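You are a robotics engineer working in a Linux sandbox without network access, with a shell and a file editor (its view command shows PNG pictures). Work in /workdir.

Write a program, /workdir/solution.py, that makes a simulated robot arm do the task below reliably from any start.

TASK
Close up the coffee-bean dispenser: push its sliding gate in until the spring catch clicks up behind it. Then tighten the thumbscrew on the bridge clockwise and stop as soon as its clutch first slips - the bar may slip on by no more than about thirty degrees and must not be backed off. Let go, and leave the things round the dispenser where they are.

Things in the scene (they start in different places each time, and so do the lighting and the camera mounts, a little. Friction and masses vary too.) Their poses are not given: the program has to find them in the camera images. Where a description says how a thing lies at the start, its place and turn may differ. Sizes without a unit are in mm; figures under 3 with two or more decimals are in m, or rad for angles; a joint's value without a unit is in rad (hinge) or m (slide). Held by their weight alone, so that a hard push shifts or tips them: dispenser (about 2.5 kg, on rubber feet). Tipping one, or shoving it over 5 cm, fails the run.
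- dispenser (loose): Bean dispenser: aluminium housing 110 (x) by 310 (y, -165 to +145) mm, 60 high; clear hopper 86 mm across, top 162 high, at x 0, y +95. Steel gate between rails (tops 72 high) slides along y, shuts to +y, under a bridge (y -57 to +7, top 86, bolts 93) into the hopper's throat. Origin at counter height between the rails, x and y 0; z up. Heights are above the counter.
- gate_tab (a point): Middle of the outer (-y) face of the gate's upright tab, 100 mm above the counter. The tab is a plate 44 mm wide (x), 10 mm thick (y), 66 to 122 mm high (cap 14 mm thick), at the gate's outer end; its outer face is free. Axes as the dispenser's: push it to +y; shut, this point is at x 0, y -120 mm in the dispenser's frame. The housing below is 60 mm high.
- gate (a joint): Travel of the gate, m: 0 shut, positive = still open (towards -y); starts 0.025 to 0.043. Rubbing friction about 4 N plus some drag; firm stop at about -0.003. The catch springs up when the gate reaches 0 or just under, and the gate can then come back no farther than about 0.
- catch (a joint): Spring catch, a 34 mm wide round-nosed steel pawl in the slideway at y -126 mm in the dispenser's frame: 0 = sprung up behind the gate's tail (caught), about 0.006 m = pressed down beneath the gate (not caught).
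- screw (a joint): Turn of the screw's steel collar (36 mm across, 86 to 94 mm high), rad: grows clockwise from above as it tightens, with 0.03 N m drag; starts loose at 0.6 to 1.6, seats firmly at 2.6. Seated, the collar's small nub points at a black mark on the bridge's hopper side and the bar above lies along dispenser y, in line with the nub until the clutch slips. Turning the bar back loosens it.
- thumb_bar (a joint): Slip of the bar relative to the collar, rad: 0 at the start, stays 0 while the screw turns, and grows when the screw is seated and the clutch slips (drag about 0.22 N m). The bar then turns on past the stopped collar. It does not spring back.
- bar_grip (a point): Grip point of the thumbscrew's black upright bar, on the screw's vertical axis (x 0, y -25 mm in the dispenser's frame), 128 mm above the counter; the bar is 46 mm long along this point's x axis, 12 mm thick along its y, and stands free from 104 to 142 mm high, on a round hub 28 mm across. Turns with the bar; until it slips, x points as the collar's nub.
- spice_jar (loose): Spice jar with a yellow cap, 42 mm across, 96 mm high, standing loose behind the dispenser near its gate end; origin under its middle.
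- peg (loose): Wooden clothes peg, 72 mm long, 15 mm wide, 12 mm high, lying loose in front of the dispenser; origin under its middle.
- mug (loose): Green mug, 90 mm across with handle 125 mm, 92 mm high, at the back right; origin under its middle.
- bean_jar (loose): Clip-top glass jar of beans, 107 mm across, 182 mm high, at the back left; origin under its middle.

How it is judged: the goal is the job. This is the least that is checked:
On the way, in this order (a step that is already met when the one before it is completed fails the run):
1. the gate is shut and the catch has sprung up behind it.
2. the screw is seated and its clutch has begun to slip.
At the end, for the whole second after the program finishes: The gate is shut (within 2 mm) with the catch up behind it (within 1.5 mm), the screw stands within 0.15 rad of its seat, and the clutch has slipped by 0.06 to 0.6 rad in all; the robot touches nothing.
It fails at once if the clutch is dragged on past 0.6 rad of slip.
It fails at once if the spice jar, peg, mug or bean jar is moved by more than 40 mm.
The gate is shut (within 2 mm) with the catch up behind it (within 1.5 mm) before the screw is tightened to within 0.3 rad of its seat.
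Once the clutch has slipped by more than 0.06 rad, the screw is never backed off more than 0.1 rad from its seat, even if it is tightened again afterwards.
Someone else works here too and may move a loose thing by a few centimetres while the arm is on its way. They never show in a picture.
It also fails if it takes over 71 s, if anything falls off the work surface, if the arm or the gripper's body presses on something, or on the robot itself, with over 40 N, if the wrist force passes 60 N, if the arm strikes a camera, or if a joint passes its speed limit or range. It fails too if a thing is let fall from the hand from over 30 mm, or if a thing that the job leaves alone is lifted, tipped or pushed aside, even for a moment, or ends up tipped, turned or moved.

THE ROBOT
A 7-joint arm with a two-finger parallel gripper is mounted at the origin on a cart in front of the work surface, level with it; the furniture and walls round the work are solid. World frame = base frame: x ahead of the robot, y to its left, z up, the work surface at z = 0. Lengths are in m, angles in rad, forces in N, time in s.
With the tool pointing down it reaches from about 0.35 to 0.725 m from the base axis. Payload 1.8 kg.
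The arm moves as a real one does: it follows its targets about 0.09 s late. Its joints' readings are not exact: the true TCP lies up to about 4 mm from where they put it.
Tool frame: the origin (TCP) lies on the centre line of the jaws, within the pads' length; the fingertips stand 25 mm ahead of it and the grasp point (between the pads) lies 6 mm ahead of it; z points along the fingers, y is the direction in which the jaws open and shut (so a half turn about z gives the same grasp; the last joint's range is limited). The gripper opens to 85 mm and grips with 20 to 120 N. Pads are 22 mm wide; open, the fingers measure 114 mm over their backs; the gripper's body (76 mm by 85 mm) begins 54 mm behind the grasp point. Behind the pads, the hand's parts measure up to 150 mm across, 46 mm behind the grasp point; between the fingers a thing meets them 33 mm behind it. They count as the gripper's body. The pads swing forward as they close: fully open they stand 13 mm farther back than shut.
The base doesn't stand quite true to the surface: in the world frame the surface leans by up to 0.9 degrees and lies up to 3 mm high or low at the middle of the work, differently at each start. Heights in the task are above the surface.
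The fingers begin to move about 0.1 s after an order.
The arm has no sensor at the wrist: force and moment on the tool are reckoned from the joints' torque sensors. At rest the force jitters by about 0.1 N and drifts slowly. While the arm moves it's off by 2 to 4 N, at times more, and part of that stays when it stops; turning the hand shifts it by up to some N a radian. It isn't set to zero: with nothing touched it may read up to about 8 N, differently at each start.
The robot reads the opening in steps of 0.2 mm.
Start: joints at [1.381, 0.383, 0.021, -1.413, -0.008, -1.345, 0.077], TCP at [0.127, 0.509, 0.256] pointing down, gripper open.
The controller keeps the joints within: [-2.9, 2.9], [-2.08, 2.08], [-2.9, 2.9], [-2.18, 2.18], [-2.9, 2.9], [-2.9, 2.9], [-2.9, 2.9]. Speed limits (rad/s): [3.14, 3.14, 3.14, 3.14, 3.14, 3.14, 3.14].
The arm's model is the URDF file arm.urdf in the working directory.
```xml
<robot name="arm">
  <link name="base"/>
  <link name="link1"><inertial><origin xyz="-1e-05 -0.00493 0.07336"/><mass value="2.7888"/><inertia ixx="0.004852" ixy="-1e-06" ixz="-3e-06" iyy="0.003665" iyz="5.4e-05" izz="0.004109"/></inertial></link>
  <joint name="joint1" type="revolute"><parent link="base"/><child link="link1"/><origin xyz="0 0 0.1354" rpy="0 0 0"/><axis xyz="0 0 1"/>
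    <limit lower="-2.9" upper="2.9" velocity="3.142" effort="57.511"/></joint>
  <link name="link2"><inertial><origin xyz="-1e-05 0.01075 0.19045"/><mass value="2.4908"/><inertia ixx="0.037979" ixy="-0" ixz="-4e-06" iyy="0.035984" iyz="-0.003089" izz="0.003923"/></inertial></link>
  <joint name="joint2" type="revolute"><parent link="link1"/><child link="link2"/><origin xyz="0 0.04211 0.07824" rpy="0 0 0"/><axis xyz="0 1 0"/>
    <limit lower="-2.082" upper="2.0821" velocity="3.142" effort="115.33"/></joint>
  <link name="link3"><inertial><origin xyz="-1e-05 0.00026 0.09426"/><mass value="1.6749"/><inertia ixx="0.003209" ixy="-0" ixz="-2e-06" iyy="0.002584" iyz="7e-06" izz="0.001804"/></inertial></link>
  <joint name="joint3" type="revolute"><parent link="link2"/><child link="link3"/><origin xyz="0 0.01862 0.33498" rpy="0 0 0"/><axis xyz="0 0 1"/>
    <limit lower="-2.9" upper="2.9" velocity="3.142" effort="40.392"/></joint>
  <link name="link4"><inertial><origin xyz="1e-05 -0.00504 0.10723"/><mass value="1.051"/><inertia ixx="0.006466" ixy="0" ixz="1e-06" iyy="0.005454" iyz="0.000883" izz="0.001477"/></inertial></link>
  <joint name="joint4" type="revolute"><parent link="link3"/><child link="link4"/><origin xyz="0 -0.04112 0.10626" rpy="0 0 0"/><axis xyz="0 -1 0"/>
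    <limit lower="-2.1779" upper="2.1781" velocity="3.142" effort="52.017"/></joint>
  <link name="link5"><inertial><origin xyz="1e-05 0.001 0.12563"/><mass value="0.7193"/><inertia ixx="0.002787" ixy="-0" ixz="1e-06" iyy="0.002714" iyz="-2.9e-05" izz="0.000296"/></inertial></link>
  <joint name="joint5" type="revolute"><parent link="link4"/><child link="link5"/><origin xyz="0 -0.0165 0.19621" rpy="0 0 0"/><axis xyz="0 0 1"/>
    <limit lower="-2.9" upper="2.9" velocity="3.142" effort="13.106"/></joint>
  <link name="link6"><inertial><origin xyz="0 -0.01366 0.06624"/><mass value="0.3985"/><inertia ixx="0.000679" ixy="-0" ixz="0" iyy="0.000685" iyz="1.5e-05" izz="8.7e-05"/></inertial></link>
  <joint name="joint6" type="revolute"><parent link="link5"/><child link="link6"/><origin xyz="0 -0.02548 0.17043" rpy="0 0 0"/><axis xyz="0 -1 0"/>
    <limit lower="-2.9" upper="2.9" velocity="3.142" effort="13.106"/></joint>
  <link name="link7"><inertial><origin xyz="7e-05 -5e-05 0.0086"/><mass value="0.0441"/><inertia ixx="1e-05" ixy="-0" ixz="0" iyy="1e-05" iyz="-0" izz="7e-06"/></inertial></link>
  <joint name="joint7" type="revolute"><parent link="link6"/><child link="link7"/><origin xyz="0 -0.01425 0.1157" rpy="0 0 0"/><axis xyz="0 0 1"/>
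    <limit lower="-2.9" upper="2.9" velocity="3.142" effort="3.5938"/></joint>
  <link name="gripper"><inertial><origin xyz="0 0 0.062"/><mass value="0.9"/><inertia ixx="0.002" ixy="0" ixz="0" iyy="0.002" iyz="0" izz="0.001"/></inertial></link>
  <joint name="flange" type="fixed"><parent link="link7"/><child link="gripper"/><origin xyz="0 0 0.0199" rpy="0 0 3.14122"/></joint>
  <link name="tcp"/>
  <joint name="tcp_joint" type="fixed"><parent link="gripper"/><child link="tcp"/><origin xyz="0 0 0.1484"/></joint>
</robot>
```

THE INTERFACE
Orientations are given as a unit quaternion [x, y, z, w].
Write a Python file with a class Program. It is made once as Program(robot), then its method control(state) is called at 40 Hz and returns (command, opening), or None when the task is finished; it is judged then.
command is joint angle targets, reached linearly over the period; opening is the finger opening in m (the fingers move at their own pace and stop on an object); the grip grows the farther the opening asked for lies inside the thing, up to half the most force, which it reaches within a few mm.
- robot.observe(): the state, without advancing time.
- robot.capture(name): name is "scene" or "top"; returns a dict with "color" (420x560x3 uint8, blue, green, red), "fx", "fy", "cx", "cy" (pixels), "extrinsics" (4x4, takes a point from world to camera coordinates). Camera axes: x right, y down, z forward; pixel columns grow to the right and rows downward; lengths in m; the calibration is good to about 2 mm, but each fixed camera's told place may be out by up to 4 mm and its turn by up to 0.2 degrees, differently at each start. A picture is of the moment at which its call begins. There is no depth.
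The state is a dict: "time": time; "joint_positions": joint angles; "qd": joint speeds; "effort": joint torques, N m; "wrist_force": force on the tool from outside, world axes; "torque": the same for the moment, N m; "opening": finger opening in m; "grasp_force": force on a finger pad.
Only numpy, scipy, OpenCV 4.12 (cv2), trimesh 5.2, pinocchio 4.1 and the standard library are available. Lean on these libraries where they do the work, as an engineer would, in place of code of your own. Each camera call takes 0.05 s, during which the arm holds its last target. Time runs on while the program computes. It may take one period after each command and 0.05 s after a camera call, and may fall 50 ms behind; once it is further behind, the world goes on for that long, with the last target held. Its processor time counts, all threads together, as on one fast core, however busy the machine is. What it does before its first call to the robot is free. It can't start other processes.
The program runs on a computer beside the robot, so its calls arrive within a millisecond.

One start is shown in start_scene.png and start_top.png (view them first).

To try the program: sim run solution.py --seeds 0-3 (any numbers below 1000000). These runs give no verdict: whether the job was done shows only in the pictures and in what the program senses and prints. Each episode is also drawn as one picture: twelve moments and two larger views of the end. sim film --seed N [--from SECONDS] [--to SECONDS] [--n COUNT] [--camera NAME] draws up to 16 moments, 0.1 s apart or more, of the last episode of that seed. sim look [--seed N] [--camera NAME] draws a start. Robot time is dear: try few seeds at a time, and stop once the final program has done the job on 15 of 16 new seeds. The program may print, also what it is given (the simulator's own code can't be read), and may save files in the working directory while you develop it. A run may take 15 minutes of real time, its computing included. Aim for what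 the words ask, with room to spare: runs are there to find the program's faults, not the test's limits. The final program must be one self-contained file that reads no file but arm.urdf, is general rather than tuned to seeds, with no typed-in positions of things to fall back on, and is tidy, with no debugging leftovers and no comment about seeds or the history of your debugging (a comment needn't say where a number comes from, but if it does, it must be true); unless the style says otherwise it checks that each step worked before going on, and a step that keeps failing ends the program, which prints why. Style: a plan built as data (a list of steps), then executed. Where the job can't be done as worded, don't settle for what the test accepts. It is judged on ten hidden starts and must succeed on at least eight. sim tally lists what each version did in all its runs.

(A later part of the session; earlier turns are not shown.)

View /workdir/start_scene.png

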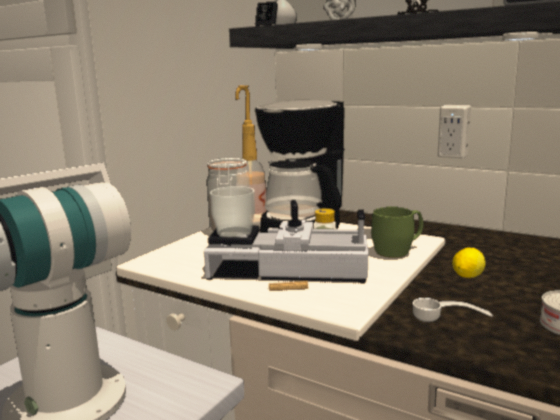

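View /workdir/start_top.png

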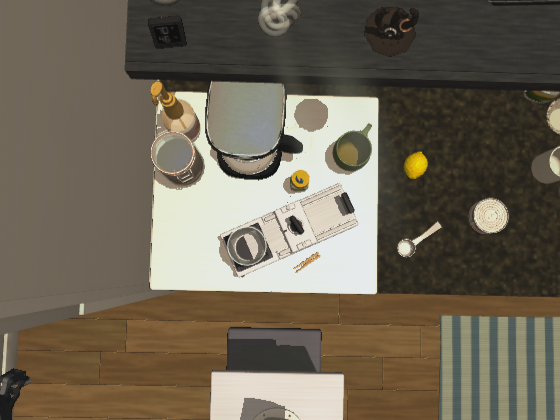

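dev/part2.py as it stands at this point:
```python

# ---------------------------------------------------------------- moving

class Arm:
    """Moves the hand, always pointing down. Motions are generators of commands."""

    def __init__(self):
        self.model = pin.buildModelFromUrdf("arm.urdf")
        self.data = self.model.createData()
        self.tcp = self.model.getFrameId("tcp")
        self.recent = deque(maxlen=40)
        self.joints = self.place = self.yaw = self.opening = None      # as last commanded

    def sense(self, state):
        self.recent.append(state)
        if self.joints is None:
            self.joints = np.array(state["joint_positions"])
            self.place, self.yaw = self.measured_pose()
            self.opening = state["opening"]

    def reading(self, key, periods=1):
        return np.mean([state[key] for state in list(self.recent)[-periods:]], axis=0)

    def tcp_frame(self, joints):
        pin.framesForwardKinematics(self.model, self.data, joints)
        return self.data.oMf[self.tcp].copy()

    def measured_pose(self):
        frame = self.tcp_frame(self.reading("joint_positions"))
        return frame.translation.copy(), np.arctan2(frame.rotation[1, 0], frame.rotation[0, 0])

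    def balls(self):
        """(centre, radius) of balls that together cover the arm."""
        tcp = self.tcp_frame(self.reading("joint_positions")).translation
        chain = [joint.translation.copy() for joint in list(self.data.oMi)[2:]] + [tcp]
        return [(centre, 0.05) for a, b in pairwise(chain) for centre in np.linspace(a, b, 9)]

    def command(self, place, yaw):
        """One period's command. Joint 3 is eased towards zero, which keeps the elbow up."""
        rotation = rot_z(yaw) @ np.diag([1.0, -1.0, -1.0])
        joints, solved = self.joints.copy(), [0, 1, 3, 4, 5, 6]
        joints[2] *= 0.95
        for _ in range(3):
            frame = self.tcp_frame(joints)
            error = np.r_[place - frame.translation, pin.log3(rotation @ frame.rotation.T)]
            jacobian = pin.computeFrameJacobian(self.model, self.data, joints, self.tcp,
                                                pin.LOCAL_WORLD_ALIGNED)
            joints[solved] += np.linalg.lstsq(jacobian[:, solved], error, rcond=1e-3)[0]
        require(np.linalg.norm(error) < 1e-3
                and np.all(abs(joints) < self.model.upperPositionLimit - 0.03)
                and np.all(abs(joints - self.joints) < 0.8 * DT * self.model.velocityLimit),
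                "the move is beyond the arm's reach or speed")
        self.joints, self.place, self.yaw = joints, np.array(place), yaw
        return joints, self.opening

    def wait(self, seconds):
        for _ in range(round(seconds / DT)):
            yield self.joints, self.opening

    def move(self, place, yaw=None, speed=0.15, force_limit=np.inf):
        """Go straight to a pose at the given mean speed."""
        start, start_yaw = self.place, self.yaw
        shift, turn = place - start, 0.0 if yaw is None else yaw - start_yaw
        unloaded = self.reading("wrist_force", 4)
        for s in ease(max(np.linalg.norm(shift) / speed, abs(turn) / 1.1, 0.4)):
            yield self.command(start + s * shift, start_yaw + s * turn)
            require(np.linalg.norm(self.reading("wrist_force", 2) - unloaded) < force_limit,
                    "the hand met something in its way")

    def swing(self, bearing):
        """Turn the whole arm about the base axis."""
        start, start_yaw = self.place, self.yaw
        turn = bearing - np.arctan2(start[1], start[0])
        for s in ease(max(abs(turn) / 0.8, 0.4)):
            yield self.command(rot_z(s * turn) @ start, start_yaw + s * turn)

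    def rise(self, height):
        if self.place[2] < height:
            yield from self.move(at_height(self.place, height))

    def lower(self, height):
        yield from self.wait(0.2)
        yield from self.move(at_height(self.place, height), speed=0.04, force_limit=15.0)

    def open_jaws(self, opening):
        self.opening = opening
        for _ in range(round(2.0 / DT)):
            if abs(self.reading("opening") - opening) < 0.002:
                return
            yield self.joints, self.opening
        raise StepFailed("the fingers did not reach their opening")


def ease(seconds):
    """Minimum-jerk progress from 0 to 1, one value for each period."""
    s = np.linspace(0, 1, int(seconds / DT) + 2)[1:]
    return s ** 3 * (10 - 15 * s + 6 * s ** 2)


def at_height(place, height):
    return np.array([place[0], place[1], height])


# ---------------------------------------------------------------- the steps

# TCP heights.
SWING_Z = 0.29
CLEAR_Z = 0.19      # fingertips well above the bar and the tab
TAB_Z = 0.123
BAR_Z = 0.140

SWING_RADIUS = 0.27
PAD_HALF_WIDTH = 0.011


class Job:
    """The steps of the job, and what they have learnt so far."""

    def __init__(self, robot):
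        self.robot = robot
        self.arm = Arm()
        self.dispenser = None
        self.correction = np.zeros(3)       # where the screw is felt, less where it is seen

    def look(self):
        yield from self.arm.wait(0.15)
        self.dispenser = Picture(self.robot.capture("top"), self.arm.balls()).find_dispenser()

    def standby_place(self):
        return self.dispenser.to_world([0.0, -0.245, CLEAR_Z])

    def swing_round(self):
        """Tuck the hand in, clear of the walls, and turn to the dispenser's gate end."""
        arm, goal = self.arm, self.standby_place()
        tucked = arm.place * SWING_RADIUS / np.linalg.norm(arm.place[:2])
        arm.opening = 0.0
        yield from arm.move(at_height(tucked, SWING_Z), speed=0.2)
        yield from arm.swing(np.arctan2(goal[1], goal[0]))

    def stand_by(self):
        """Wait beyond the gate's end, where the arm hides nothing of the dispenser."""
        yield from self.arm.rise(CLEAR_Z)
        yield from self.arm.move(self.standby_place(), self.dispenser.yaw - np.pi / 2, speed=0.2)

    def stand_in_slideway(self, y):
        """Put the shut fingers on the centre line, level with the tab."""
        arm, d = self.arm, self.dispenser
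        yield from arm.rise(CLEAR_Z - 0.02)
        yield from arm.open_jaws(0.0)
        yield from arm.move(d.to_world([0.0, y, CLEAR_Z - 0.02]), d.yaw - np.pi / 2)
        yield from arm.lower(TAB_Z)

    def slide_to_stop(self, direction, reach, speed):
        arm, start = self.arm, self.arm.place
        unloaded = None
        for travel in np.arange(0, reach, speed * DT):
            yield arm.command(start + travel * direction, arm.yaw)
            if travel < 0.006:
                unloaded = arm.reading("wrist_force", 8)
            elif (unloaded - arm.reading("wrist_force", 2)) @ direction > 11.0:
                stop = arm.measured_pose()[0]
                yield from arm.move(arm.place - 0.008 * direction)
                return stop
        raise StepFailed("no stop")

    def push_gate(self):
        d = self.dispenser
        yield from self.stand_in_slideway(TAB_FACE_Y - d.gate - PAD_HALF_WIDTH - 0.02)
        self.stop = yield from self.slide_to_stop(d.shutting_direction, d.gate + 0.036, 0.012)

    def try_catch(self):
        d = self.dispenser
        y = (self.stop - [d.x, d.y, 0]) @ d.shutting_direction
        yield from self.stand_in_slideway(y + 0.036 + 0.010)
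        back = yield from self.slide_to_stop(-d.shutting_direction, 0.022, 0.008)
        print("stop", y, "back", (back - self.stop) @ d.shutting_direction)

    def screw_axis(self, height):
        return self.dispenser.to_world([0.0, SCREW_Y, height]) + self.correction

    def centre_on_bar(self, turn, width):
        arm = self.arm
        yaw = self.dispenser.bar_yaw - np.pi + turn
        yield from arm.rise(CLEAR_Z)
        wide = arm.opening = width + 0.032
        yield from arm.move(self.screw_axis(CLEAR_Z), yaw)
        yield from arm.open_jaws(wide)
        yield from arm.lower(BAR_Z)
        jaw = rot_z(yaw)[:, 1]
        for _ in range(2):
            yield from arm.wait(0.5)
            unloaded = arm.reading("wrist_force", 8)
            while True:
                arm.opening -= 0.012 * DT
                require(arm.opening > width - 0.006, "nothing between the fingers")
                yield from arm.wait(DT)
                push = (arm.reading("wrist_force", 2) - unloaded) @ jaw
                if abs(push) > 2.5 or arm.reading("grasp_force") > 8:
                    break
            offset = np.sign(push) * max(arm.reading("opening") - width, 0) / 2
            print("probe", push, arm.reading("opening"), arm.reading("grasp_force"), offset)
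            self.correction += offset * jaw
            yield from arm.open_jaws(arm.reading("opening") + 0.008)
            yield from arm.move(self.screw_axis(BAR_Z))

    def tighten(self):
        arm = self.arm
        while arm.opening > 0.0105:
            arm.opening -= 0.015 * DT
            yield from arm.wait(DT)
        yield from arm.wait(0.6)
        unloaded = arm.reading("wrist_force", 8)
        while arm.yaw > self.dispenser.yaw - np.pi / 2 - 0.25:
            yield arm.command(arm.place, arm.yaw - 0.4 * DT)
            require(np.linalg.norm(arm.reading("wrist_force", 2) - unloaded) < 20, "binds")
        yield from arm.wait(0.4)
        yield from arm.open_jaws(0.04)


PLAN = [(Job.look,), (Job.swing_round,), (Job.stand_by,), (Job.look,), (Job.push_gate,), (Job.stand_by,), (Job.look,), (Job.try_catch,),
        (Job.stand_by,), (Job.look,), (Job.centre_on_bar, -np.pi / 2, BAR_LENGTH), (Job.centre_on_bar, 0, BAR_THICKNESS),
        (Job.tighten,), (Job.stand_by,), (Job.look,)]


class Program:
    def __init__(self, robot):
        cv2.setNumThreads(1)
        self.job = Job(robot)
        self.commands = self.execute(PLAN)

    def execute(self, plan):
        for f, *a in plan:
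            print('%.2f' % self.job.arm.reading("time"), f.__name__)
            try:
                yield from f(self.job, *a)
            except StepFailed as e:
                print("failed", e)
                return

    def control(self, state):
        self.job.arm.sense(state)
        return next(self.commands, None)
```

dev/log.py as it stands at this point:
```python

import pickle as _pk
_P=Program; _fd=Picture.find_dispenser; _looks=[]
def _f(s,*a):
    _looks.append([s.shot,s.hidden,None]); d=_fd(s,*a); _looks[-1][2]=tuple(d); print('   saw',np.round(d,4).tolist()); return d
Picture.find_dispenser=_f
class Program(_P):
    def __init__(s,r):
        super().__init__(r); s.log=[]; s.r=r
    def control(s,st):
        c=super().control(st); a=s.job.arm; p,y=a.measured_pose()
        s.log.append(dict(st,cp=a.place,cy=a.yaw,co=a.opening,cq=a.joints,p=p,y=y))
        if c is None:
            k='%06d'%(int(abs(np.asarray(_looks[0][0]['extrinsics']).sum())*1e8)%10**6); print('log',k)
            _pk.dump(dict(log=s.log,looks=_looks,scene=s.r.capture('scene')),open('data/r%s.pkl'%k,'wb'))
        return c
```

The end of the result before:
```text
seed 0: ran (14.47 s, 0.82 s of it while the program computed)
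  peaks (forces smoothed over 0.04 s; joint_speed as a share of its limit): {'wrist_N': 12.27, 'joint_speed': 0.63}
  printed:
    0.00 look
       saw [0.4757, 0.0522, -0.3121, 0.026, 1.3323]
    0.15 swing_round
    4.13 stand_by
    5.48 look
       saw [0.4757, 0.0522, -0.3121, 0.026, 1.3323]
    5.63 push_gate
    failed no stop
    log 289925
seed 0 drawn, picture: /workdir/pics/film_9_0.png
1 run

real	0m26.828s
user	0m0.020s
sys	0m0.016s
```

```bash
cd /workdir; cat > dev/dump.py <<'E'
import sys,pickle,numpy as np
np.set_printoptions(precision=2,suppress=True,linewidth=200,floatmode='fixed',sign=' ')
D=pickle.load(open(f'data/r{sys.argv[1]}.pkl','rb'));t0,t1,n=float(sys.argv[2]),float(sys.argv[3]),int(sys.argv[4])
d=[l[2] for l in D['looks'] if l[2]][-1];c,s=np.cos(d[2]),np.sin(d[2]);R=np.array([[c,-s,0],[s,c,0],[0,0,1]]);o=np.array([d[0],d[1],0])
for l in [l for l in D['log'] if t0<=l['time']<=t1][::n]:
    print('%.2f'%l['time'],'cmd',(l['cp']-o)@R*1e3,'err',(l['p']-l['cp'])@R*1e3,'F',l['wrist_force']@R,'Tz %.3f e7 %.3f yaw %.3f %.3f op %.1f %.1f g %.1f'%(l['torque'][2],l['effort'][6],l['cy']-d[2],l['y']-d[2],l['co']*1e3,l['opening']*1e3,l['grasp_force']))
E
python3 dev/dump.py 289925 5 15 5
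```

View /workdir/pics/film_9_0.png

```text
5.01 cmd [ -35.34 -241.01  210.99] err [-24.96   6.73  10.86] F [  4.93 -11.27  -5.32] Tz -0.553 e7 -0.463 yaw -1.265 -1.069 op 0.0 0.0 g 0.0
5.13 cmd [ -15.83 -243.21  199.40] err [-18.77   8.05   7.35] F [  3.94 -12.07  -5.31] Tz -0.585 e7 -0.458 yaw -1.434 -1.282 op 0.0 0.0 g 0.0
5.26 cmd [  -4.33 -244.51  192.57] err [-12.00   6.76   3.04] F [  3.39 -13.90  -4.18] Tz -0.614 e7 -0.475 yaw -1.533 -1.441 op 0.0 0.0 g 0.0
5.38 cmd [  -0.26 -244.97  190.16] err [-5.68  6.04 -0.88] F [  1.86 -11.38  -3.71] Tz -0.499 e7 -0.390 yaw -1.568 -1.531 op 0.0 0.0 g 0.0
5.51 cmd [   0.00 -245.00  190.00] err [-1.99  5.64 -2.38] F [  2.00 -13.17  -6.54] Tz -0.573 e7 -0.486 yaw -1.571 -1.560 op 0.0 0.0 g 0.0
5.63 cmd [   0.00 -244.91  189.97] err [-0.70  4.12 -1.39] F [  0.86 -12.22  -6.44] Tz -0.539 e7 -0.475 yaw -1.571 -1.565 op 0.0 0.0 g 0.0
6.19 cmd [   0.00 -232.44  186.31] err [  0.18 -12.46   3.38] F [  2.90 -12.12  -6.74] Tz -0.508 e7 -0.503 yaw -1.571 -1.573 op 0.0 0.0 g 0.0
6.32 cmd [   0.00 -201.09  177.09] err [  0.82 -40.44  11.29] F [  1.42 -16.65  -3.39] Tz -0.543 e7 -0.451 yaw -1.571 -1.581 op 0.0 0.0 g 0.0
6.44 cmd [   0.00 -179.07  170.61] err [  1.92 -20.58   7.78] F [  2.35 -13.26  -6.49] Tz -0.588 e7 -0.488 yaw -1.571 -1.574 op 0.0 0.0 g 0.0
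6.57 cmd [   0.00 -176.98  170.00] err [ 1.49 -2.58  3.02] F [  1.90 -13.82  -6.07] Tz -0.607 e7 -0.595 yaw -1.571 -1.566 op 0.0 0.0 g 0.0
6.69 cmd [   0.00 -176.98  170.00] err [ 0.86  0.73  1.35] F [  2.20 -10.84  -5.79] Tz -0.511 e7 -0.445 yaw -1.571 -1.569 op 0.0 0.0 g 0.0
6.82 cmd [   0.00 -176.98  169.76] err [ 0.53 -0.95  1.02] F [  0.51 -12.41  -6.28] Tz -0.569 e7 -0.405 yaw -1.571 -1.571 op 0.0 0.0 g 0.0
6.94 cmd [   0.00 -176.98  167.71] err [ 0.33 -0.64  2.25] F [  1.03 -12.39  -4.94] Tz -0.550 e7 -0.490 yaw -1.571 -1.570 op 0.0 0.0 g 0.0
7.07 cmd [   0.00 -176.98  162.85] err [ 0.19 -0.15  4.41] F [  0.83 -12.86  -5.37] Tz -0.580 e7 -0.506 yaw -1.571 -1.570 op 0.0 0.0 g 0.0
7.19 cmd [   0.00 -176.98  155.42] err [ 0.10 -0.00  6.44] F [  2.35 -11.07  -5.02] Tz -0.488 e7 -0.338 yaw -1.571 -1.570 op 0.0 0.0 g 0.0
7.32 cmd [   0.00 -176.98  146.50] err [ 0.07 -0.15  7.60] F [  3.05 -14.15  -4.90] Tz -0.613 e7 -0.545 yaw -1.571 -1.570 op 0.0 0.0 g 0.0
7.44 cmd [   0.00 -176.98  137.58] err [ 0.03 -0.29  7.53] F [  3.47 -14.08  -5.83] Tz -0.593 e7 -0.520 yaw -1.571 -1.570 op 0.0 0.0 g 0.0
7.57 cmd [   0.00 -176.98  130.15] err [-0.05 -0.16  6.20] F [  2.55 -11.53  -4.17] Tz -0.489 e7 -0.396 yaw -1.571 -1.570 op 0.0 0.0 g 0.0
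7.69 cmd [   0.00 -176.98  125.29] err [-0.09 -0.02  4.01] F [  2.91 -11.40  -4.89] Tz -0.498 e7 -0.400 yaw -1.571 -1.571 op 0.0 0.0 g 0.0
7.82 cmd [   0.00 -176.98  123.24] err [-0.06 -0.04  1.68] F [  3.20 -12.52  -4.92] Tz -0.544 e7 -0.384 yaw -1.571 -1.571 op 0.0 0.0 g 0.0
7.94 cmd [   0.00 -176.98  123.00] err [-0.01 -0.03  0.23] F [  3.30 -12.17  -4.90] Tz -0.513 e7 -0.436 yaw -1.571 -1.571 op 0.0 0.0 g 0.0
8.07 cmd [  -0.00 -175.48  123.00] err [ 0.09 -1.48  0.08] F [  3.21 -12.41  -4.22] Tz -0.509 e7 -0.429 yaw -1.571 -1.571 op 0.0 0.0 g 0.0
8.19 cmd [  -0.00 -173.98  123.00] err [-0.05 -1.25 -0.01] F [  3.05 -12.88  -4.74] Tz -0.558 e7 -0.484 yaw -1.571 -1.571 op 0.0 0.0 g 0.0
8.32 cmd [   0.00 -172.48  123.00] err [-0.13 -1.24 -0.08] F [  1.76 -13.64  -3.62] Tz -0.616 e7 -0.487 yaw -1.571 -1.571 op 0.0 0.0 g 0.0
8.44 cmd [  -0.00 -170.98  123.00] err [-0.22 -1.29 -0.15] F [  1.47 -14.31  -4.03] Tz -0.638 e7 -0.465 yaw -1.571 -1.571 op 0.0 0.0 g 0.0
8.57 cmd [  -0.00 -169.48  123.00] err [-0.31 -1.35 -0.22] F [  2.33 -13.40  -4.37] Tz -0.582 e7 -0.326 yaw -1.571 -1.571 op 0.0 0.0 g 0.0
8.69 cmd [   0.00 -167.98  123.00] err [-0.41 -1.36 -0.30] F [  1.85 -14.24  -5.13] Tz -0.627 e7 -0.630 yaw -1.571 -1.571 op 0.0 0.0 g 0.0
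8.82 cmd [   0.00 -166.48  123.00] err [-0.52 -1.36 -0.38] F [  1.81 -13.32  -5.67] Tz -0.583 e7 -0.416 yaw -1.571 -1.571 op 0.0 0.0 g 0.0
8.94 cmd [   0.00 -164.98  123.00] err [-0.64 -1.38 -0.47] F [  1.65 -14.13  -5.17] Tz -0.628 e7 -0.525 yaw -1.571 -1.571 op 0.0 0.0 g 0.0
9.07 cmd [  -0.00 -163.48  123.00] err [-0.76 -1.40 -0.55] F [  1.24 -16.15  -5.33] Tz -0.716 e7 -0.606 yaw -1.571 -1.571 op 0.0 0.0 g 0.0
9.19 cmd [  -0.00 -161.98  123.00] err [-0.97 -1.45 -0.64] F [  2.06 -15.57  -4.57] Tz -0.671 e7 -0.678 yaw -1.571 -1.571 op 0.0 0.0 g 0.0
9.32 cmd [   0.00 -160.48  123.00] err [-0.80 -1.42 -0.48] F [  1.91 -14.00  -3.99] Tz -0.615 e7 -0.536 yaw -1.571 -1.571 op 0.0 0.0 g 0.0
9.44 cmd [   0.00 -158.98  123.00] err [-0.35 -1.33 -0.23] F [  1.11 -14.11  -5.70] Tz -0.633 e7 -0.498 yaw -1.571 -1.571 op 0.0 0.0 g 0.0
9.57 cmd [  -0.00 -157.48  123.00] err [-0.21 -1.32 -0.12] F [  2.08 -14.65  -6.06] Tz -0.646 e7 -0.526 yaw -1.571 -1.571 op 0.0 0.0 g 0.0
9.69 cmd [   0.00 -155.98  123.00] err [-0.13 -1.86 -0.02] F [  2.32 -16.49  -5.83] Tz -0.708 e7 -0.559 yaw -1.571 -1.570 op 0.0 0.0 g 0.1
9.82 cmd [   0.00 -154.48  123.00] err [-0.15 -3.37 -0.05] F [  2.59 -16.14  -4.90] Tz -0.677 e7 -0.563 yaw -1.571 -1.574 op 0.0 0.0 g 0.2
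9.94 cmd [   0.00 -152.98  123.00] err [ 0.02 -4.77  0.01] F [  2.27 -17.61  -3.74] Tz -0.690 e7 -0.695 yaw -1.571 -1.571 op 0.0 0.0 g 0.9
10.07 cmd [  -0.00 -151.48  123.00] err [-0.09 -6.27  0.08] F [  2.35 -17.34  -5.68] Tz -0.669 e7 -0.622 yaw -1.571 -1.577 op 0.0 0.0 g 0.9
10.19 cmd [  -0.00 -149.98  123.00] err [-0.03 -7.73  0.18] F [  2.14 -16.80  -6.35] Tz -0.632 e7 -0.540 yaw -1.571 -1.575 op 0.0 0.0 g 1.1
10.32 cmd [   0.00 -148.48  123.00] err [ 0.10 -8.98  0.26] F [  2.17 -20.66  -6.86] Tz -0.646 e7 -0.569 yaw -1.571 -1.566 op 0.0 0.0 g 2.5
10.44 cmd [   0.00 -146.98  123.00] err [ 0.06 -7.43  0.22] F [  1.28 -18.07  -7.31] Tz -0.575 e7 -0.518 yaw -1.571 -1.567 op 0.0 0.0 g 2.4
10.57 cmd [  -0.00 -145.48  123.00] err [ 0.06 -6.50  0.21] F [  1.05 -18.60  -6.64] Tz -0.588 e7 -0.486 yaw -1.571 -1.568 op 0.0 0.0 g 2.4
10.69 cmd [   0.00 -143.98  123.00] err [ 0.05 -5.95  0.22] F [  2.01 -18.23  -6.42] Tz -0.563 e7 -0.549 yaw -1.571 -1.568 op 0.0 0.0 g 2.4
10.82 cmd [   0.00 -142.48  123.00] err [ 0.04 -5.51  0.22] F [  0.99 -18.87  -5.00] Tz -0.610 e7 -0.555 yaw -1.571 -1.568 op 0.0 0.0 g 2.4
10.94 cmd [  -0.00 -140.98  123.00] err [ 0.04 -5.36  0.22] F [  0.52 -18.26  -6.60] Tz -0.586 e7 -0.569 yaw -1.571 -1.568 op 0.0 0.0 g 2.4
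11.07 cmd [  -0.00 -139.48  123.00] err [ 0.03 -5.34  0.23] F [  0.86 -18.62  -7.03] Tz -0.596 e7 -0.554 yaw -1.571 -1.568 op 0.0 0.0 g 2.4
11.19 cmd [  -0.00 -137.98  123.00] err [ 0.02 -5.32  0.24] F [  0.19 -19.34  -7.76] Tz -0.632 e7 -0.598 yaw -1.571 -1.568 op 0.0 0.0 g 2.4
11.32 cmd [   0.00 -136.48  123.00] err [ 0.02 -5.32  0.25] F [ -0.19 -20.00  -7.90] Tz -0.661 e7 -0.594 yaw -1.571 -1.568 op 0.0 0.0 g 2.4
11.44 cmd [  -0.00 -134.98  123.00] err [ 0.02 -5.31  0.26] F [ -0.23 -19.31  -7.58] Tz -0.640 e7 -0.560 yaw -1.571 -1.568 op 0.0 0.0 g 2.4
11.57 cmd [  -0.00 -133.48  123.00] err [ 0.01 -5.31  0.27] F [  0.34 -18.26  -7.40] Tz -0.584 e7 -0.415 yaw -1.571 -1.568 op 0.0 0.0 g 2.4
11.69 cmd [   0.00 -131.98  123.00] err [ 0.01 -5.30  0.28] F [  0.60 -18.73  -5.96] Tz -0.594 e7 -0.421 yaw -1.571 -1.568 op 0.0 0.0 g 2.4
11.82 cmd [   0.00 -130.48  123.00] err [-0.00 -5.19  0.28] F [  1.63 -18.15  -6.57] Tz -0.551 e7 -0.433 yaw -1.571 -1.568 op 0.0 0.0 g 2.3
11.94 cmd [   0.00 -128.98  123.00] err [-0.05 -2.31  0.21] F [  2.94 -15.98  -5.88] Tz -0.508 e7 -0.399 yaw -1.571 -1.569 op 0.0 0.0 g 2.0
12.07 cmd [  -0.00 -127.48  123.00] err [-0.04 -2.77  0.20] F [  2.66 -17.65  -5.98] Tz -0.541 e7 -0.412 yaw -1.571 -1.570 op 0.0 0.0 g 2.1
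12.19 cmd [  -0.00 -125.98  123.00] err [-0.01 -3.13  0.21] F [  1.42 -18.38  -5.08] Tz -0.535 e7 -0.417 yaw -1.571 -1.569 op 0.0 0.0 g 2.5
12.32 cmd [   0.00 -124.48  123.00] err [ 0.03 -4.56  0.26] F [  0.06 -19.05  -4.30] Tz -0.524 e7 -0.462 yaw -1.571 -1.567 op 0.0 0.0 g 3.2
12.44 cmd [  -0.00 -122.98  123.00] err [ 0.06 -6.00  0.30] F [ -0.67 -20.19  -3.93] Tz -0.533 e7 -0.444 yaw -1.571 -1.566 op 0.0 0.0 g 3.8
12.57 cmd [  -0.00 -121.48  123.00] err [ 0.09 -7.44  0.34] F [ -0.13 -21.33  -3.59] Tz -0.511 e7 -0.392 yaw -1.571 -1.564 op 0.0 0.0 g 4.4
12.69 cmd [   0.00 -119.98  123.00] err [ 0.12 -8.86  0.38] F [ -0.57 -22.54  -3.51] Tz -0.511 e7 -0.329 yaw -1.571 -1.563 op 0.0 0.0 g 5.0
12.82 cmd [   0.00 -118.48  123.00] err [  0.15 -10.30   0.41] F [ -0.29 -22.78  -3.40] Tz -0.469 e7 -0.486 yaw -1.571 -1.562 op 0.0 0.0 g 5.5
12.94 cmd [   0.00 -116.98  123.00] err [  0.22 -11.60   0.45] F [ -0.06 -24.65  -3.09] Tz -0.522 e7 -0.543 yaw -1.571 -1.562 op 0.0 0.0 g 5.7
13.07 cmd [  -0.00 -115.48  123.00] err [  0.88 -10.00   0.50] F [  3.12 -22.33  -4.61] Tz -0.529 e7 -0.412 yaw -1.571 -1.564 op 0.0 0.0 g 4.8
```

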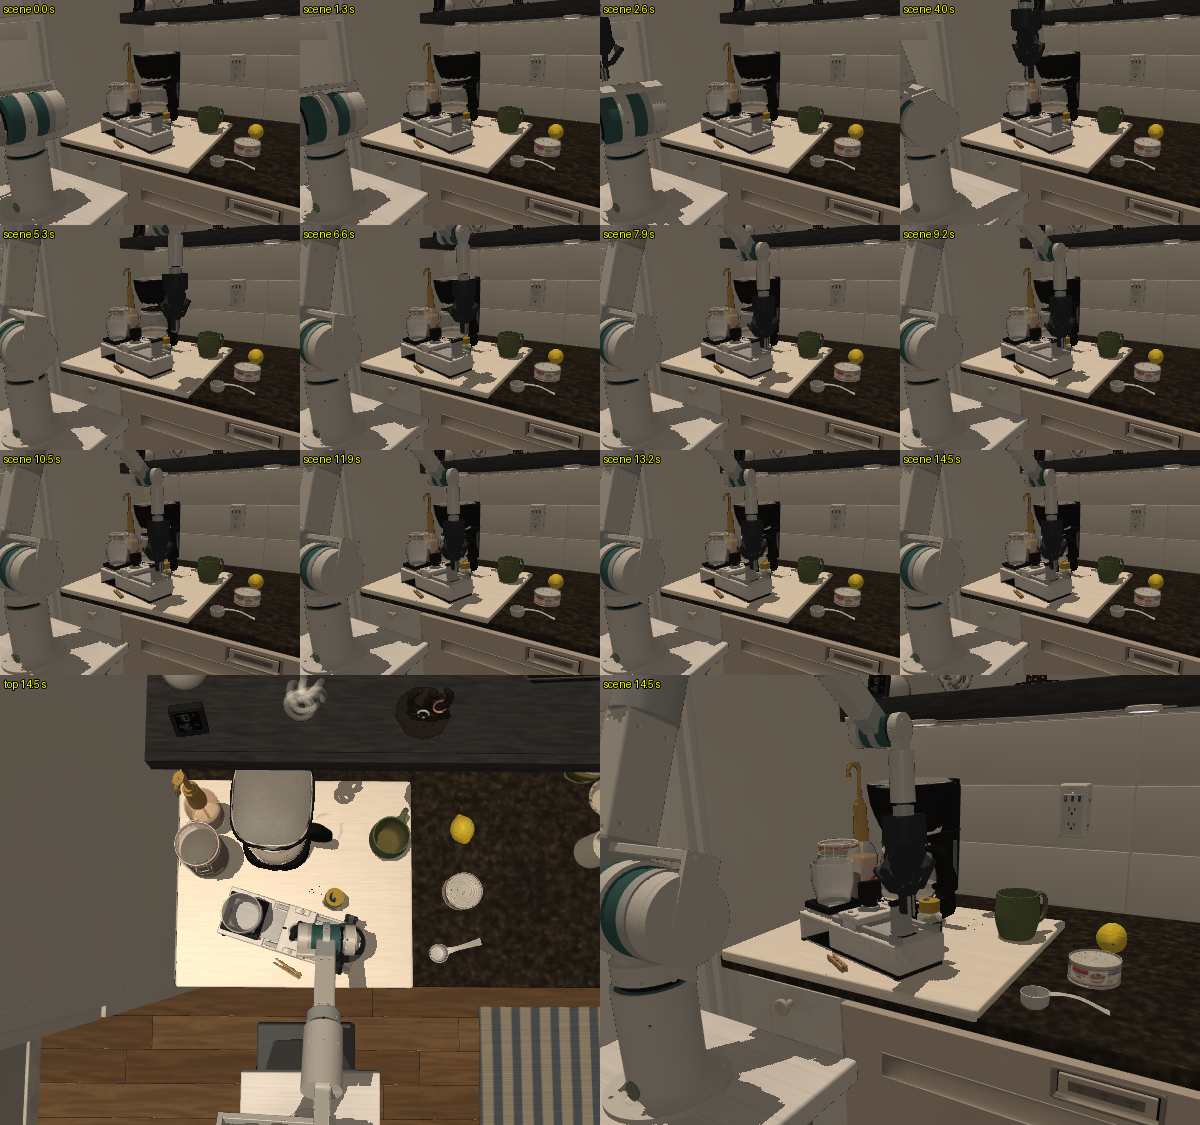

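```bash
cd /workdir; python3 - <<'E'
import pickle,numpy as np
np.set_printoptions(precision=2,suppress=True,linewidth=200,floatmode='fixed',sign=' ')
D=pickle.load(open('data/r289925.pkl','rb'));d=D['looks'][-1][2];u=np.array([-np.sin(d[2]),np.cos(d[2]),0])
for l in [l for l in D['log'] if 9.4<l['time']<10.7 or l['time']>11.7][::2]:
    print('%.2f %.2f'%(l['time'],(l['p']-[d[0],d[1],0])@u*1e3),(l['joint_positions']-l['cq'])*1e3,l['effort'],'%.1f %.1f'%(l['wrist_force']@u,l['grasp_force']))
E
```

```text
9.42 -160.63 [-2.87 -0.20 -0.06 -1.23  0.07  0.31 -2.87] [  8.20 -13.23   5.59  11.03   2.77  -0.18  -0.55] -14.5 0.0
9.47 -160.01 [-2.87 -0.20 -0.06 -1.02  0.07  0.34 -2.88] [  8.18 -13.27   5.62  11.01   2.72  -0.17  -0.52] -14.6 0.0
9.52 -159.43 [-2.88 -0.21 -0.06 -0.84 -0.01  0.14 -2.87] [  8.25 -13.45   5.61  11.05   2.66  -0.32  -0.55] -14.6 0.0
9.57 -158.80 [-2.87 -0.21 -0.06 -0.73  0.06  0.11 -2.88] [  8.28 -13.39   5.78  11.28   2.71  -0.06  -0.53] -14.7 0.0
9.62 -158.19 [-2.88 -0.21 -0.05 -0.63  0.07  0.11 -2.88] [  8.50 -13.21   6.09  11.10   2.76  -0.13  -0.48] -15.0 0.0
9.67 -157.88 [-2.85 -0.20 -0.10 -0.60 -1.19 -0.05 -2.89] [  8.79 -13.00   6.58  11.27   3.11   0.09  -0.64] -16.6 0.0
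9.72 -157.83 [-3.31 -0.18 -0.19 -0.63 -2.50 -0.38 -2.86] [  9.13 -13.37   6.60  11.29   3.32   0.01  -0.53] -16.8 0.3
9.77 -157.82 [-4.64 -0.18 -0.18 -0.62 -2.54 -0.63 -2.87] [  9.30 -13.03   6.53  11.36   3.49   0.17  -0.59] -16.9 0.4
9.82 -157.85 [-6.86 -0.21 -0.17 -0.60 -0.98 -0.70 -2.92] [  9.06 -12.64   6.45  10.61   3.22  -0.13  -0.56] -16.1 0.2
9.87 -157.91 [-7.93 -0.16 -0.41 -0.62 -1.38 -0.60 -2.88] [  9.45 -13.01   6.30  11.05   3.13  -0.05  -0.51] -16.2 0.0
9.92 -157.77 [-7.21 -0.15 -0.42 -0.76 -4.81 -0.70 -4.84] [  9.44 -12.12   6.67  10.69   3.64  -0.05  -0.48] -17.3 0.9
9.97 -157.76 [-6.85 -0.14 -1.64 -0.92 -5.68 -0.60 -4.45] [  9.98 -12.21   7.04  11.02   3.63   0.14  -0.70] -18.5 1.0
10.02 -157.74 [-6.26 -0.08 -3.81 -0.91 -5.10 -0.41 -4.14] [ 10.00 -12.86   7.37  11.40   3.63   0.38  -0.57] -18.5 1.0
10.07 -157.76 [-5.70  0.03 -6.51 -0.79 -3.48 -0.24 -3.90] [  9.67 -13.16   7.44  11.29   3.33   0.22  -0.62] -17.3 0.9
10.12 -157.74 [-5.13  0.11 -8.65 -0.80 -2.93 -0.02 -3.73] [  9.15 -12.91   7.73  11.20   3.17   0.21  -0.55] -16.4 1.0
10.17 -157.73 [-4.83  0.13 -9.15 -0.91 -5.08 -0.19 -3.57] [  9.38 -13.17   8.01  11.23   3.21  -0.12  -0.48] -16.3 1.0
10.22 -157.67 [ -4.29   0.16  -7.95  -1.21 -10.96  -0.57  -5.42] [  9.67 -13.81   8.62  11.90   3.51   0.22  -0.61] -18.1 1.5
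10.27 -157.62 [ -4.38   0.14  -7.53  -1.45 -14.04  -0.73  -7.12] [ 10.71 -13.67   9.43  12.00   3.78   0.15  -0.51] -19.4 2.1
10.32 -157.46 [ -4.62   0.10  -7.24  -1.63 -16.09  -0.95  -6.35] [ 11.07 -13.55   9.97  12.16   4.15   0.25  -0.57] -20.7 2.5
10.37 -156.33 [ -4.73  -0.03  -6.73  -1.68 -14.49  -0.77  -6.02] [ 10.97 -13.19   9.95  12.24   4.08   0.38  -0.58] -20.3 2.5
10.42 -154.92 [ -4.57  -0.08  -6.06  -1.49 -12.58  -0.72  -6.04] [ 10.15 -13.72   9.07  12.24   3.67   0.35  -0.48] -18.6 2.5
10.47 -153.96 [ -4.49  -0.12  -5.58  -1.44 -12.10  -0.74  -5.60] [  9.69 -14.05   8.62  12.51   3.44   0.35  -0.36] -17.5 2.5
10.52 -152.92 [ -4.39  -0.18  -5.19  -1.38 -11.12  -0.69  -5.57] [  9.75 -13.96   8.71  12.98   3.31   0.57  -0.44] -17.8 2.5
10.57 -151.98 [ -4.26  -0.21  -4.86  -1.34 -10.51  -0.64  -5.52] [ 10.07 -13.57   9.05  12.53   3.67   0.33  -0.49] -18.6 2.4
10.62 -151.16 [ -4.21  -0.26  -4.63  -1.32 -10.08  -0.62  -5.33] [ 10.14 -13.40   9.03  12.47   3.62   0.49  -0.59] -18.5 2.5
10.67 -150.29 [-4.10 -0.28 -4.40 -1.29 -9.57 -0.57 -5.34] [ 10.21 -13.17   9.19  11.62   3.82   0.03  -0.48] -18.8 2.4
11.72 -136.97 [-3.75 -0.58 -3.74 -1.26 -8.19 -1.07 -5.04] [  9.79 -13.60   9.05  12.41   3.67   0.51  -0.44] -18.3 2.4
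11.77 -136.38 [-3.76 -0.59 -3.74 -1.27 -8.17 -1.10 -5.03] [ 10.24 -13.64   9.39  12.88   3.64   0.68  -0.52] -18.9 2.4
11.82 -135.67 [-3.75 -0.61 -3.73 -1.25 -7.74 -1.07 -5.04] [ 10.00 -13.73   8.99  12.62   3.52   0.53  -0.43] -18.2 2.3
11.87 -134.14 [-3.66 -0.66 -3.48 -1.00 -4.30 -0.76 -4.83] [  9.75 -14.51   8.71  13.19   3.14   0.83  -0.56] -17.6 1.7
11.92 -131.54 [-2.85 -0.61 -1.74 -0.48 -0.67 -0.56 -4.43] [  7.97 -13.39   7.14  11.05   3.22  -0.06  -0.39] -15.3 1.9
11.97 -131.25 [-2.88 -0.59 -1.47 -0.62 -2.50 -0.68 -4.16] [  9.42 -13.40   8.03  11.63   3.43   0.12  -0.50] -16.4 1.8
12.02 -131.08 [-2.93 -0.62 -1.52 -0.80 -4.15 -0.77 -3.95] [ 10.09 -13.50   8.99  12.09   3.65   0.45  -0.44] -18.3 2.1
12.07 -130.26 [-2.99 -0.64 -1.50 -0.77 -3.13 -0.64 -3.74] [  9.61 -13.64   8.71  11.99   3.63   0.40  -0.41] -17.6 2.1
12.12 -129.31 [-2.95 -0.66 -1.25 -0.67 -2.17 -0.57 -3.58] [  9.52 -12.90   8.48  11.83   3.41   0.48  -0.47] -17.1 2.1
12.17 -129.11 [-2.97 -0.65 -1.16 -0.81 -4.08 -0.74 -3.48] [  9.79 -13.34   8.81  12.35   3.51   0.55  -0.53] -18.3 2.4
12.22 -129.09 [-3.26 -0.66 -1.30 -1.04 -5.77 -0.84 -3.46] [ 10.09 -13.22   8.97  12.62   3.69   0.61  -0.45] -18.6 2.7
12.27 -129.08 [-3.55 -0.68 -1.43 -1.18 -7.43 -1.10 -3.44] [ 10.23 -13.23   8.63  13.04   3.48   1.07  -0.50] -19.2 2.9
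12.32 -129.04 [-3.82 -0.69 -1.52 -1.35 -9.18 -1.34 -3.45] [ 10.20 -13.01   8.64  12.99   3.52   1.14  -0.46] -19.1 3.2
12.37 -129.01 [ -4.14  -0.70  -1.64  -1.51 -10.79  -1.59  -3.46] [ 10.48 -12.71   8.53  13.10   3.48   1.20  -0.45] -19.6 3.4
12.42 -129.00 [ -4.47  -0.71  -1.74  -1.68 -12.44  -1.84  -3.46] [ 11.04 -12.99   8.85  13.63   3.49   1.45  -0.44] -20.6 3.7
12.47 -128.97 [ -4.79  -0.72  -1.85  -1.86 -14.06  -2.07  -3.47] [ 11.02 -12.94   8.65  13.45   3.58   1.27  -0.41] -20.7 3.9
12.52 -128.93 [ -5.11  -0.73  -1.95  -2.02 -15.67  -2.31  -3.48] [ 11.19 -12.93   8.58  13.11   3.47   1.11  -0.40] -21.0 4.2
12.57 -128.92 [ -5.45  -0.75  -2.07  -2.19 -17.29  -2.57  -3.47] [ 11.43 -12.78   8.54  13.21   3.43   1.22  -0.39] -21.3 4.4
12.62 -128.89 [ -5.78  -0.77  -2.18  -2.35 -18.89  -2.81  -3.48] [ 11.63 -12.90   8.64  13.30   3.49   1.34  -0.40] -21.9 4.6
12.67 -128.86 [ -6.11  -0.78  -2.26  -2.53 -20.50  -3.06  -3.49] [ 11.82 -12.89   8.50  13.61   3.38   1.27  -0.42] -22.4 4.9
12.72 -128.84 [ -6.44  -0.78  -2.39  -2.70 -22.11  -3.31  -3.50] [ 11.98 -12.87   8.51  13.62   3.37   1.40  -0.46] -22.6 5.1
12.77 -128.81 [ -6.77  -0.79  -2.49  -2.89 -23.72  -3.56  -3.51] [ 11.89 -12.89   8.29  13.68   3.43   1.37  -0.28] -22.6 5.3
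12.82 -128.79 [ -7.05  -0.79  -2.86  -3.03 -24.88  -3.75  -3.51] [ 12.08 -12.80   8.39  13.48   3.46   1.34  -0.49] -22.8 5.5
12.87 -128.77 [ -7.31  -0.80  -3.21  -3.20 -26.17  -3.97  -3.53] [ 12.43 -12.76   8.93  13.55   3.61   1.40  -0.39] -23.7 5.7
12.92 -128.75 [ -7.58  -0.80  -3.55  -3.36 -27.45  -4.16  -3.53] [ 12.76 -12.85   9.27  13.72   3.83   1.60  -0.38] -24.5 5.8
12.97 -128.19 [ -7.80  -0.79  -3.71  -3.24 -27.07  -3.66  -3.44] [ 13.22 -12.56   9.57  13.27   3.94   1.52  -0.39] -24.9 5.6
13.02 -126.91 [ -7.66  -0.62  -3.46  -2.64 -25.27  -2.93  -3.29] [ 13.07 -13.39   9.65  12.86   3.95   1.41  -0.55] -24.1 5.2
13.07 -125.48 [ -7.38  -0.47  -3.26  -2.05 -22.87  -2.48  -3.21] [ 12.12 -12.97   9.28  12.15   3.87   1.25  -0.41] -22.3 4.8
13.12 -124.38 [ -6.42  -0.26  -3.18  -1.55 -21.59  -2.32  -2.54] [ 11.91 -13.42   9.34  12.80   3.74   1.53  -0.43] -22.1 4.7
```

```bash
cd /workdir; python3 - <<'E'
s=open('dev/part2.py').read()
a=s.index('    def slide_to_stop(');b=s.index('class Program')
s=s[:a]+'''    def slide_until_held(self, direction, expected, speed):
        """Push the tab until it stalls, near the dispenser's y = expected; return the y reached."""
        arm, start = self.arm, self.arm.place
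        track, drags = deque(maxlen=8), []
        reach = abs(expected - self.dispenser.y_of(start)) + 0.022
        for travel in np.arange(0, reach, speed * DT):
            yield arm.command(start + travel * direction, arm.yaw)
            track.append(self.dispenser.y_of(arm.measured_pose()[0]))
            load = 2 * arm.reading("grasp_force", 2)
            if np.ptp(track) > 0.0004:
                if load > 1.0:
                    drags.append(load)
                if len(drags) > 30:
                    self.gate_drag = np.median(drags)
            elif load > self.gate_drag + 2.0 and abs(track[-1] - expected) < 0.013:
                print('   held', track[-1], load, self.gate_drag)
                yield from arm.move(at_height(arm.measured_pose()[0], TAB_Z) - 0.005 * direction)
                return track[-1]
        raise StepFailed("no stop")

    def push_gate(self):
        d = self.dispenser
        yield from self.stand_in_slideway(TAB_FACE_Y - d.gate - PAD_HALF_WIDTH - 0.016)
        self.stop = yield from self.slide_until_held(d.shutting_direction, -0.130, 0.012)

    def try_catch(self):
        d = self.dispenser
        yield from self.stand_in_slideway(self.stop + 0.036 + 0.008)
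        back = yield from self.slide_until_held(-d.shutting_direction, self.stop + 0.033, 0.008)
        print("back", back - self.stop)

    def grip_bar(self):
        arm = self.arm
        yield from arm.rise(CLEAR_Z)
        wide = arm.opening = 0.044
        yield from arm.move(self.dispenser.to_world([0.0, SCREW_Y, CLEAR_Z]), self.dispenser.bar_yaw - np.pi)
        yield from arm.open_jaws(wide)
        yield from arm.lower(BAR_Z)
        yield from arm.wait(0.4)
        while arm.opening > 0.010:
            arm.opening -= 0.015 * DT
            yield arm.floating(arm.yaw)
        for _ in range(24):
            yield arm.floating(arm.yaw)

    def tighten(self):
        arm = self.arm
        unloaded = arm.reading("wrist_force", 8)
        while arm.yaw > self.dispenser.yaw - np.pi / 2 - 0.25:
            yield arm.floating(arm.yaw - 0.3 * DT)
            require(np.linalg.norm(arm.reading("wrist_force", 2) - unloaded) < 20, "binds")
        yield from arm.wait(0.4)
        yield from arm.open_jaws(0.04)


PLAN = [(Job.look,), (Job.swing_round,), (Job.stand_by,), (Job.look,), (Job.push_gate,), (Job.stand_by,), (Job.look,), (Job.try_catch,),
        (Job.stand_by,), (Job.look,), (Job.grip_bar,),
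        (Job.tighten,), (Job.stand_by,), (Job.look,)]


'''+s[b:]
s=s.replace("        self.correction = np.zeros(3)       # where the screw is felt, less where it is seen","        self.gate_drag = 5.0")
s=s.replace('''    def wait(self, seconds):''','''    def floating(self, yaw):
        """One period's command that gives way sideways to whatever the fingers hold."""
        pulled = at_height(self.measured_pose()[0] - self.place, 0.0)
        pulled -= np.clip(pulled, -0.0005, 0.0005)
        return self.command(self.place + 0.15 * pulled, yaw)

    def wait(self, seconds):''')
open('dev/part2.py','w').write(s)
s=open('dev/log.py').read()
s=s.replace("_looks.append([s.shot,s.hidden,None])","_looks.append([s.shot,s.hidden,None,[_R[0].capture('scene') for _ in range(_NS)]])").replace("_looks=[]","_looks=[]; _R=[]; _NS=8").replace("s.r=r","s.r=r; _R.append(r)")
open('dev/log.py','w').write(s)
E
cat dev/part1.py dev/part2.py dev/log.py > try1.py; time sim run try1.py --seeds 2
```

```text
seed 2: stopped at 8.56 s: the program stopped with an error, or used up its computing time (8.56 s, 0.71 s of it while the program computed)
  peaks (forces smoothed over 0.04 s; joint_speed as a share of its limit): {'wrist_N': 4.34, 'joint_speed': 0.54}
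  printed:
    Traceback (most recent call last):
      File "/workdir/try1.py", line 452, in control
        c=super().control(st); a=s.job.arm; p,y=a.measured_pose()
      File "/workdir/try1.py", line 441, in control
        return next(self.commands, None)
      File "/workdir/try1.py", line 434, in execute
        yield from f(self.job, *a)
      File "/workdir/try1.py", line 387, in push_gate
        self.stop = yield from self.slide_until_held(d.shutting_direction, -0.130, 0.012)
                    ^^^^^^^^^^^^^^^^^^^^^^^^^^^^^^^^^^^^^^^^^^^^^^^^^^^^^^^^^^^^^^^^^^^^^
      File "/workdir/try1.py", line 368, in slide_until_held
        reach = abs(expected - self.dispenser.y_of(start)) + 0.022
                               ^^^^^^^^^^^^^^^^^^^
    AttributeError: 'Dispenser' object has no attribute 'y_of'
    0.00 look
       saw [0.4958, 0.065, -0.0425, 0.0314, 1.1281]
    0.15 swing_round
    4.38 stand_by
    5.72 look
       saw [0.4958, 0.065, -0.0425, 0.0314, 1.1281]
    5.88 push_gate
seed 2 drawn, picture: /workdir/pics/film_10_2.png
1 run

real	0m23.838s
user	0m0.027s
sys	0m0.010s
```

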